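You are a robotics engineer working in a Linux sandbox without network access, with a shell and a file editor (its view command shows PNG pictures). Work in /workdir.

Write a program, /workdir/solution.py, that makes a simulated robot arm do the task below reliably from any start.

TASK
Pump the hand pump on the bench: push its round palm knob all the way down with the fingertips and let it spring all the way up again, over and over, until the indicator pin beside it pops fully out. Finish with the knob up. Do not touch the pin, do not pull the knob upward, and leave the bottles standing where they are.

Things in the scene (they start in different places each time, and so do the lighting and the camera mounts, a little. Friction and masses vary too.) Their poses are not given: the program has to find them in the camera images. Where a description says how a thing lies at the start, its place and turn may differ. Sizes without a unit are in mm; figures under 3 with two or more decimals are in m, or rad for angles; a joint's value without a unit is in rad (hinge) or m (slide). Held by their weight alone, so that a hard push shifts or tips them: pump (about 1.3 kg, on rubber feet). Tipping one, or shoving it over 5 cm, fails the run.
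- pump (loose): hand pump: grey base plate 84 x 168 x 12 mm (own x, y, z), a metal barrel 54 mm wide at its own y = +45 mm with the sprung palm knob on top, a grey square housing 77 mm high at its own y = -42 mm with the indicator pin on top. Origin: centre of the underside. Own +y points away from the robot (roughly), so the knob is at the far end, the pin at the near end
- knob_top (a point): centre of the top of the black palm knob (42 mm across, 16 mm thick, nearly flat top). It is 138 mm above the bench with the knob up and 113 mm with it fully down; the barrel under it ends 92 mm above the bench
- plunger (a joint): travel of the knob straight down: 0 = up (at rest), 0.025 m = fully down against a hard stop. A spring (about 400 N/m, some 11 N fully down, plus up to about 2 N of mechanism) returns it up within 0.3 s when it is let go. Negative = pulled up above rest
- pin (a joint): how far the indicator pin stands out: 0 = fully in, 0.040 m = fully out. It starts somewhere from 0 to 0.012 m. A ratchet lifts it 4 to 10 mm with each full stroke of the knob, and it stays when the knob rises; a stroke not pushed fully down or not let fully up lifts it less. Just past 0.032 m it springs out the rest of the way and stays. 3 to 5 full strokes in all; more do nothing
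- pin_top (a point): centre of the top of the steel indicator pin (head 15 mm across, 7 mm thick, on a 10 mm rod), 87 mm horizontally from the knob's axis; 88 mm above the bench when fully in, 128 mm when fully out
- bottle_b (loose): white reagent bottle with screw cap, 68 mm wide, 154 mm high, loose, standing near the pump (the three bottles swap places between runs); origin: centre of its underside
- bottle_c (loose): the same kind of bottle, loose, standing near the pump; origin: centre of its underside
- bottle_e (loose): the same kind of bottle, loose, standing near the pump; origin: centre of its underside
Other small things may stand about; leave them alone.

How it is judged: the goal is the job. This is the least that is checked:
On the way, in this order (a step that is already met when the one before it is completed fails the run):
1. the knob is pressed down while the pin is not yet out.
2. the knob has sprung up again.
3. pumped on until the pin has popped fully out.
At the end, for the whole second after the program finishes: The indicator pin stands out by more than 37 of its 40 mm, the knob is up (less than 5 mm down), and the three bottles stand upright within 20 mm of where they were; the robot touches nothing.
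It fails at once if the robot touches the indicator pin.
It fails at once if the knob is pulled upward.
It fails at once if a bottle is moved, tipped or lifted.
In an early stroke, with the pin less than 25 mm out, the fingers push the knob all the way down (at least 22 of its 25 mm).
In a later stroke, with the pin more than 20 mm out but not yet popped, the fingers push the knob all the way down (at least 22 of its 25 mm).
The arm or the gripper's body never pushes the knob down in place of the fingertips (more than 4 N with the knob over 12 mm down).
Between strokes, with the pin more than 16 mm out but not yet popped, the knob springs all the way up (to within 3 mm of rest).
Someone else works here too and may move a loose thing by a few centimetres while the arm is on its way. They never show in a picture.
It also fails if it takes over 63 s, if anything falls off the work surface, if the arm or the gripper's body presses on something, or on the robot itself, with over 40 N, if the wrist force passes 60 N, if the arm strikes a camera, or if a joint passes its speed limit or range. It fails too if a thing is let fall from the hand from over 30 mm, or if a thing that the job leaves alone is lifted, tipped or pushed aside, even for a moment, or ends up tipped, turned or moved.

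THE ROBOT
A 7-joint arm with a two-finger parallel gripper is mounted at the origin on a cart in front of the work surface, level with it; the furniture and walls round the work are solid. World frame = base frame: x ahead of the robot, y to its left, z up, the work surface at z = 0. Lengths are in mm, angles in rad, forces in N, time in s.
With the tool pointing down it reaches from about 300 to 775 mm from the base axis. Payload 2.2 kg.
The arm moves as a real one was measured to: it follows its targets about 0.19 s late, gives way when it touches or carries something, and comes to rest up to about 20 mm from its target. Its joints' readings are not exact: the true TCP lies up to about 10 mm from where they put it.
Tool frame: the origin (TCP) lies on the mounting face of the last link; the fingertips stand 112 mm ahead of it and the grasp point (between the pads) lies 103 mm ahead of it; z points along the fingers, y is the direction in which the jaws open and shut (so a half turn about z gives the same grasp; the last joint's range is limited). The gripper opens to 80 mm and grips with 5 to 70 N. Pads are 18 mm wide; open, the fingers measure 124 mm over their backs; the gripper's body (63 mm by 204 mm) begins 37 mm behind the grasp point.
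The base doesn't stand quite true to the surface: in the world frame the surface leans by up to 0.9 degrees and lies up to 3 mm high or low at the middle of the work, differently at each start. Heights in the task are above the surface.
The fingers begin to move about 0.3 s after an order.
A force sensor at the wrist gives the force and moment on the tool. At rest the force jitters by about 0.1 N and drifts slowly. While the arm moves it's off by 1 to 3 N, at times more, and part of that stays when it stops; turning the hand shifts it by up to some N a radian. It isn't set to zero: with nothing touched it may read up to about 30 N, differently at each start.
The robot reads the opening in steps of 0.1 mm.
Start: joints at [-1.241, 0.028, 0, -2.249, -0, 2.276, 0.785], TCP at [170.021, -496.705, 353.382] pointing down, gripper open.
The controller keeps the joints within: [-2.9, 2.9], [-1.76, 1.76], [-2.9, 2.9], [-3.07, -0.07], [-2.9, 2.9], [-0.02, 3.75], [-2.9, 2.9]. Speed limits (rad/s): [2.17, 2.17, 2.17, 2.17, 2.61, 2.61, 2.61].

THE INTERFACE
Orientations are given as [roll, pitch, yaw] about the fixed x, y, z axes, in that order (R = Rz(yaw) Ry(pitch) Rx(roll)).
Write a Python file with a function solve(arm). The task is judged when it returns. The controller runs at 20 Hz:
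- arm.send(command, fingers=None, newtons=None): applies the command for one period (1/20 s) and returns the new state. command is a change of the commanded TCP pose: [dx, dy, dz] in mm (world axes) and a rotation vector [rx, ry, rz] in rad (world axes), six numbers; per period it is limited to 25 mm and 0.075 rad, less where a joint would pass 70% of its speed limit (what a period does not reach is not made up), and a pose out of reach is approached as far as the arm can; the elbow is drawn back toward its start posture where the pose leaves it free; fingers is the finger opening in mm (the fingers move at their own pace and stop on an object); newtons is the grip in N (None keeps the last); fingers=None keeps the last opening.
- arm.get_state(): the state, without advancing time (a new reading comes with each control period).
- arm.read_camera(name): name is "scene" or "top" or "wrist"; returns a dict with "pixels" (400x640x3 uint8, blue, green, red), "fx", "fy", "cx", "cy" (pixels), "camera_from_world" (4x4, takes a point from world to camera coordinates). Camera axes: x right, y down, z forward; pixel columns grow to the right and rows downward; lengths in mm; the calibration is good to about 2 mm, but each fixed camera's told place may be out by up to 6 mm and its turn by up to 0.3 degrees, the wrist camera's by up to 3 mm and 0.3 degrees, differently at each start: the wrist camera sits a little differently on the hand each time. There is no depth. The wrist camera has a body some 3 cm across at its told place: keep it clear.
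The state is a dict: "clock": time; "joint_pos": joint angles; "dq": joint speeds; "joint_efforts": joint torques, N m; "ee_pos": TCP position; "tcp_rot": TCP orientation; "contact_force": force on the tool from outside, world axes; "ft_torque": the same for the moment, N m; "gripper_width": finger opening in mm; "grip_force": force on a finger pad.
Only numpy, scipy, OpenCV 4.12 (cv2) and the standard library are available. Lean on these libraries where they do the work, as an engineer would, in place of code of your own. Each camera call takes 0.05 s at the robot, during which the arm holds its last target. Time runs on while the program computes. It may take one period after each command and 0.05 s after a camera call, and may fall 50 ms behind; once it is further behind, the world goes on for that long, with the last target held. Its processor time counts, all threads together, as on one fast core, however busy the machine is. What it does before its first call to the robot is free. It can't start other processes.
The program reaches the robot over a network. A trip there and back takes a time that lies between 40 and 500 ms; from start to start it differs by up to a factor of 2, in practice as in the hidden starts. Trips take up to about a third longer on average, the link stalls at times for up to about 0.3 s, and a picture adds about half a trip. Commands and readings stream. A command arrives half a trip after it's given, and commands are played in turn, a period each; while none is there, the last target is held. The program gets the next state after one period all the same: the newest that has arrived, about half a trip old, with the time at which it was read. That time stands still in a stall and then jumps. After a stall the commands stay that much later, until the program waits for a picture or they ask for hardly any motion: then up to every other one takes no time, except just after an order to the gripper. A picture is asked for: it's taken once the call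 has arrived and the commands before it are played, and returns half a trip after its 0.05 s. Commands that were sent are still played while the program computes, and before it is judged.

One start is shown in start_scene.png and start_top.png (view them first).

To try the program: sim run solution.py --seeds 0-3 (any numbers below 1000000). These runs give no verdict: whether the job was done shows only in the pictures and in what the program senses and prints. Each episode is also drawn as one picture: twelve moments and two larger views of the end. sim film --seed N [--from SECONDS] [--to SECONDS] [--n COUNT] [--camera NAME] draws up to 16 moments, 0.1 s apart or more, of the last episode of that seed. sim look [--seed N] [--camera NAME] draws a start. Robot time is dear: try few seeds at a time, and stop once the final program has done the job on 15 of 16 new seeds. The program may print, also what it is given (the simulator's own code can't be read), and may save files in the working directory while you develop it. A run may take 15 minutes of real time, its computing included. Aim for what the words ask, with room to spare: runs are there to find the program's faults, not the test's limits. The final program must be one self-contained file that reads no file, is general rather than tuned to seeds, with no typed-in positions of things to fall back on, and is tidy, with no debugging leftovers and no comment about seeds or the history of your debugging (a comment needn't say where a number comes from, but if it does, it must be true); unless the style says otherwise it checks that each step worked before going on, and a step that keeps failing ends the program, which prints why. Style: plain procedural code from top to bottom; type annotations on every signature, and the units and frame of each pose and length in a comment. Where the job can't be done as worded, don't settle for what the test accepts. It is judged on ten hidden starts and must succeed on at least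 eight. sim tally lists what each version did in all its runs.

View /workdir/start_scene.png

View /workdir/start_top.png

```bash
cd /workdir; ls -la; sim --help; sim run --help; sim look --help; sim film --help; nproc; python3 -V
```

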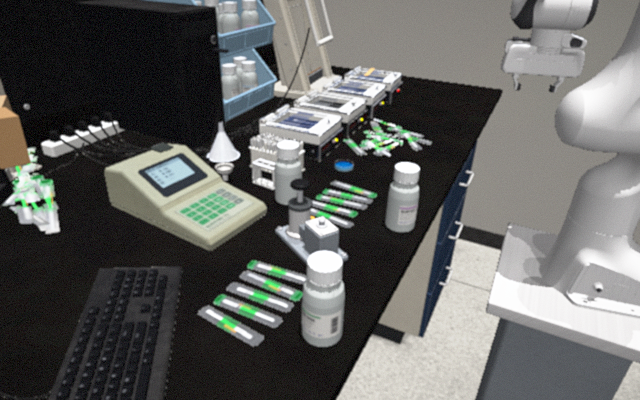

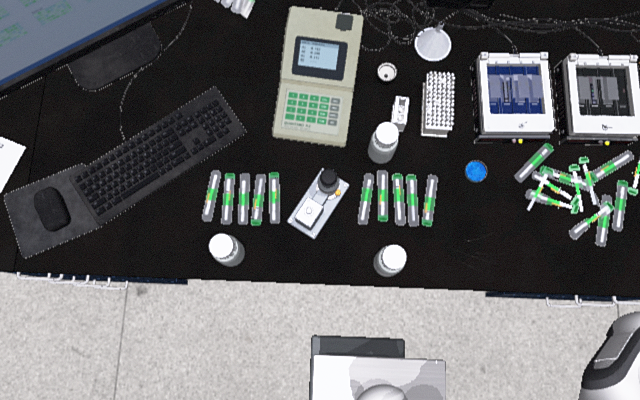

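```text
total 964
drwxr-xr-x  3 agent agent   4096 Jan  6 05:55 .
drwxr-xr-x 23 root  root    4096 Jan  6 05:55 ..
drwxr-xr-x  2 agent agent   4096 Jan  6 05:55 pics
-rw-r--r--  1 agent agent 492453 Jan  1  1970 start_scene.png
-rw-r--r--  1 agent agent 476498 Jan  1  1970 start_top.png
usage: sim [-h] {run,look,film,tally} ...

positional arguments:
  {run,look,film,tally}

options:
  -h, --help            show this help message and exit
usage: sim run [-h] [--seeds SEEDS] [--film] program

positional arguments:
  program

options:
  -h, --help     show this help message and exit
  --seeds SEEDS
  --film
usage: sim look [-h] [--seed SEED] [--camera CAMERA]

options:
  -h, --help       show this help message and exit
  --seed SEED
  --camera CAMERA
usage: sim film [-h] [--seed SEED] [--from START] [--to STOP] [--n N]
                [--camera CAMERA]

options:
  -h, --help       show this help message and exit
  --seed SEED
  --from START
  --to STOP
  --n N
  --camera CAMERA
4
Python 3.13.15
```

```bash
cd /workdir; for s in 1 2 3; do sim look --seed $s --camera top; done; sim look --seed 1 --camera wrist;  sim look --seed 1; ls pics; sim tally
```

```text
picture: /workdir/pics/look_1.png
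picture: /workdir/pics/look_2.png
picture: /workdir/pics/look_3.png
picture: /workdir/pics/look_4.png
picture: /workdir/pics/look_5.png
look_1.png
look_2.png
look_3.png
look_4.png
look_5.png
no runs yet
```

```bash
cd /workdir; python3 -c "
import cv2,numpy as np
ims=[cv2.imread(f'pics/look_{i}.png') for i in range(1,6)]
print([i.shape for i in ims])
ims.append(ims[0]*0)
cv2.imwrite('m.png',np.vstack([np.hstack(ims[i:i+2]) for i in (0,2,4)]))"
```

View /workdir/m.png

```text
[(400, 640, 3), (400, 640, 3), (400, 640, 3), (400, 640, 3), (400, 640, 3)]
```

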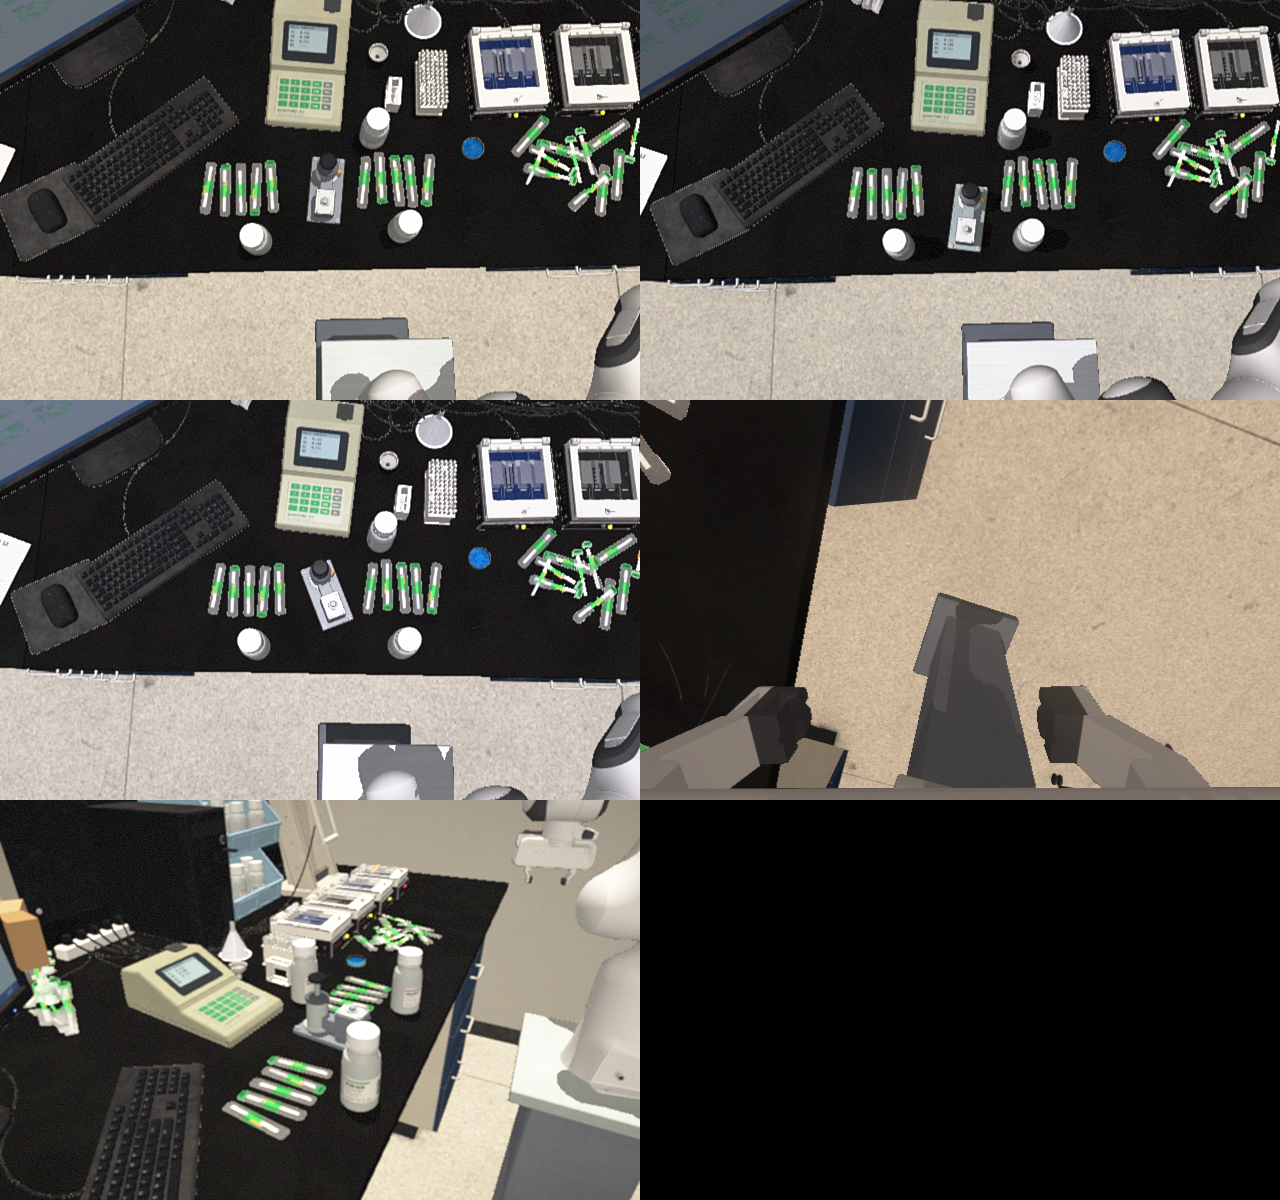

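```bash
cd /workdir; mkdir -p d; cat > probe0.py <<'E'
import pickle,numpy as np,time
def solve(arm):
    np.set_printoptions(precision=3,suppress=True)
    s=arm.get_state(); print(s)
    D={}
    for n in ("scene","top","wrist"):
        c=arm.read_camera(n); D[n]=c
        print(n,{k:v for k,v in c.items() if k!='pixels'}, np.linalg.inv(c['camera_from_world']),arm.get_state()['clock'])
    D['s']=s
    pickle.dump(D,open('d/p0.pkl','wb'))
E
sim run probe0.py --seeds 1
```

```text
seed 1: ran (1.93 s)
  peaks (forces smoothed over 0.04 s; joint_speed as a share of its limit): {'wrist_N': 0.06, 'joint_speed': 0.0}
  printed:
    {'clock': 0.0, 'joint_pos': array([-1.241,  0.031,  0.   , -2.249,  0.   ,  2.276,  0.785]), 'dq': array([-0.001, -0.   ,  0.001,  0.   ,  0.   ,  0.001,  0.001]), 'joint_efforts': array([  0.303, -29.615,   0.442,  21.274,   0.525,   2.408,   0.041]), 'ee_pos': array([ 170.056, -496.805,  351.571]), 'tcp_rot': array([-3.142,  0.003, -1.241]), 'contact_force': array([ 0.763, -4.874, -2.21 ]), 'ft_torque': array([ 0.013, -0.008,  0.012]), 'grip_force': 0.0, 'gripper_width': 80.481}
    scene {'fx': 447.135313758234, 'fy': 447.135313758234, 'cx': 317.16428456336035, 'cy': 200.0666229223437, 'camera_from_world': array([[ -0.894,  -0.447,   0.007, 569.884],
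           [ -0.228,   0.441,  -0.868, 131.315],
           [  0.385,  -0.778,  -0.496, 901.283],
           [  0.   ,   0.   ,   0.   ,   1.   ]])} [[ -0.894  -0.228   0.385 192.768]
     [ -0.447   0.441  -0.778 898.36 ]
     [  0.007  -0.868  -0.496 556.877]
     [  0.      0.      0.      1.   ]] 0.1583
    top {'fx': 552.4664886082198, 'fy': 552.4664886082198, 'cx': 322.4518117495407, 'cy': 186.9093344877423, 'camera_from_world': array([[  -0.019,   -1.   ,    0.004,  165.628],
           [  -0.983,    0.018,   -0.181,  513.885],
           [   0.181,   -0.008,   -0.983, 1316.905],
           [   0.   ,    0.   ,    0.   ,    1.   ]])} [[  -0.019   -0.983    0.181  269.738]
     [  -1.       0.018   -0.008  166.351]
     [   0.004   -0.181   -0.983 1387.558]
     [   0.       0.       0.       1.   ]] 0.375
    wrist {'fx': 309.10397631871757, 'fy': 309.10397631871757, 'cx': 319.35483201410324, 'cy': 199.56811347209458, 'camera_from_world': array([[ -0.946,  -0.324,  -0.001, -11.589],
           [ -0.308,   0.898,   0.315, 456.837],
           [ -0.102,   0.298,  -0.949, 502.199],
           [  0.   ,   0.   ,   0.   ,   1.   ]])} [[  -0.946   -0.308   -0.102  180.738]
     [  -0.324    0.898    0.298 -563.668]
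     [  -0.001    0.315   -0.949  332.642]
     [   0.       0.       0.       1.   ]] 0.5833
1 run
```

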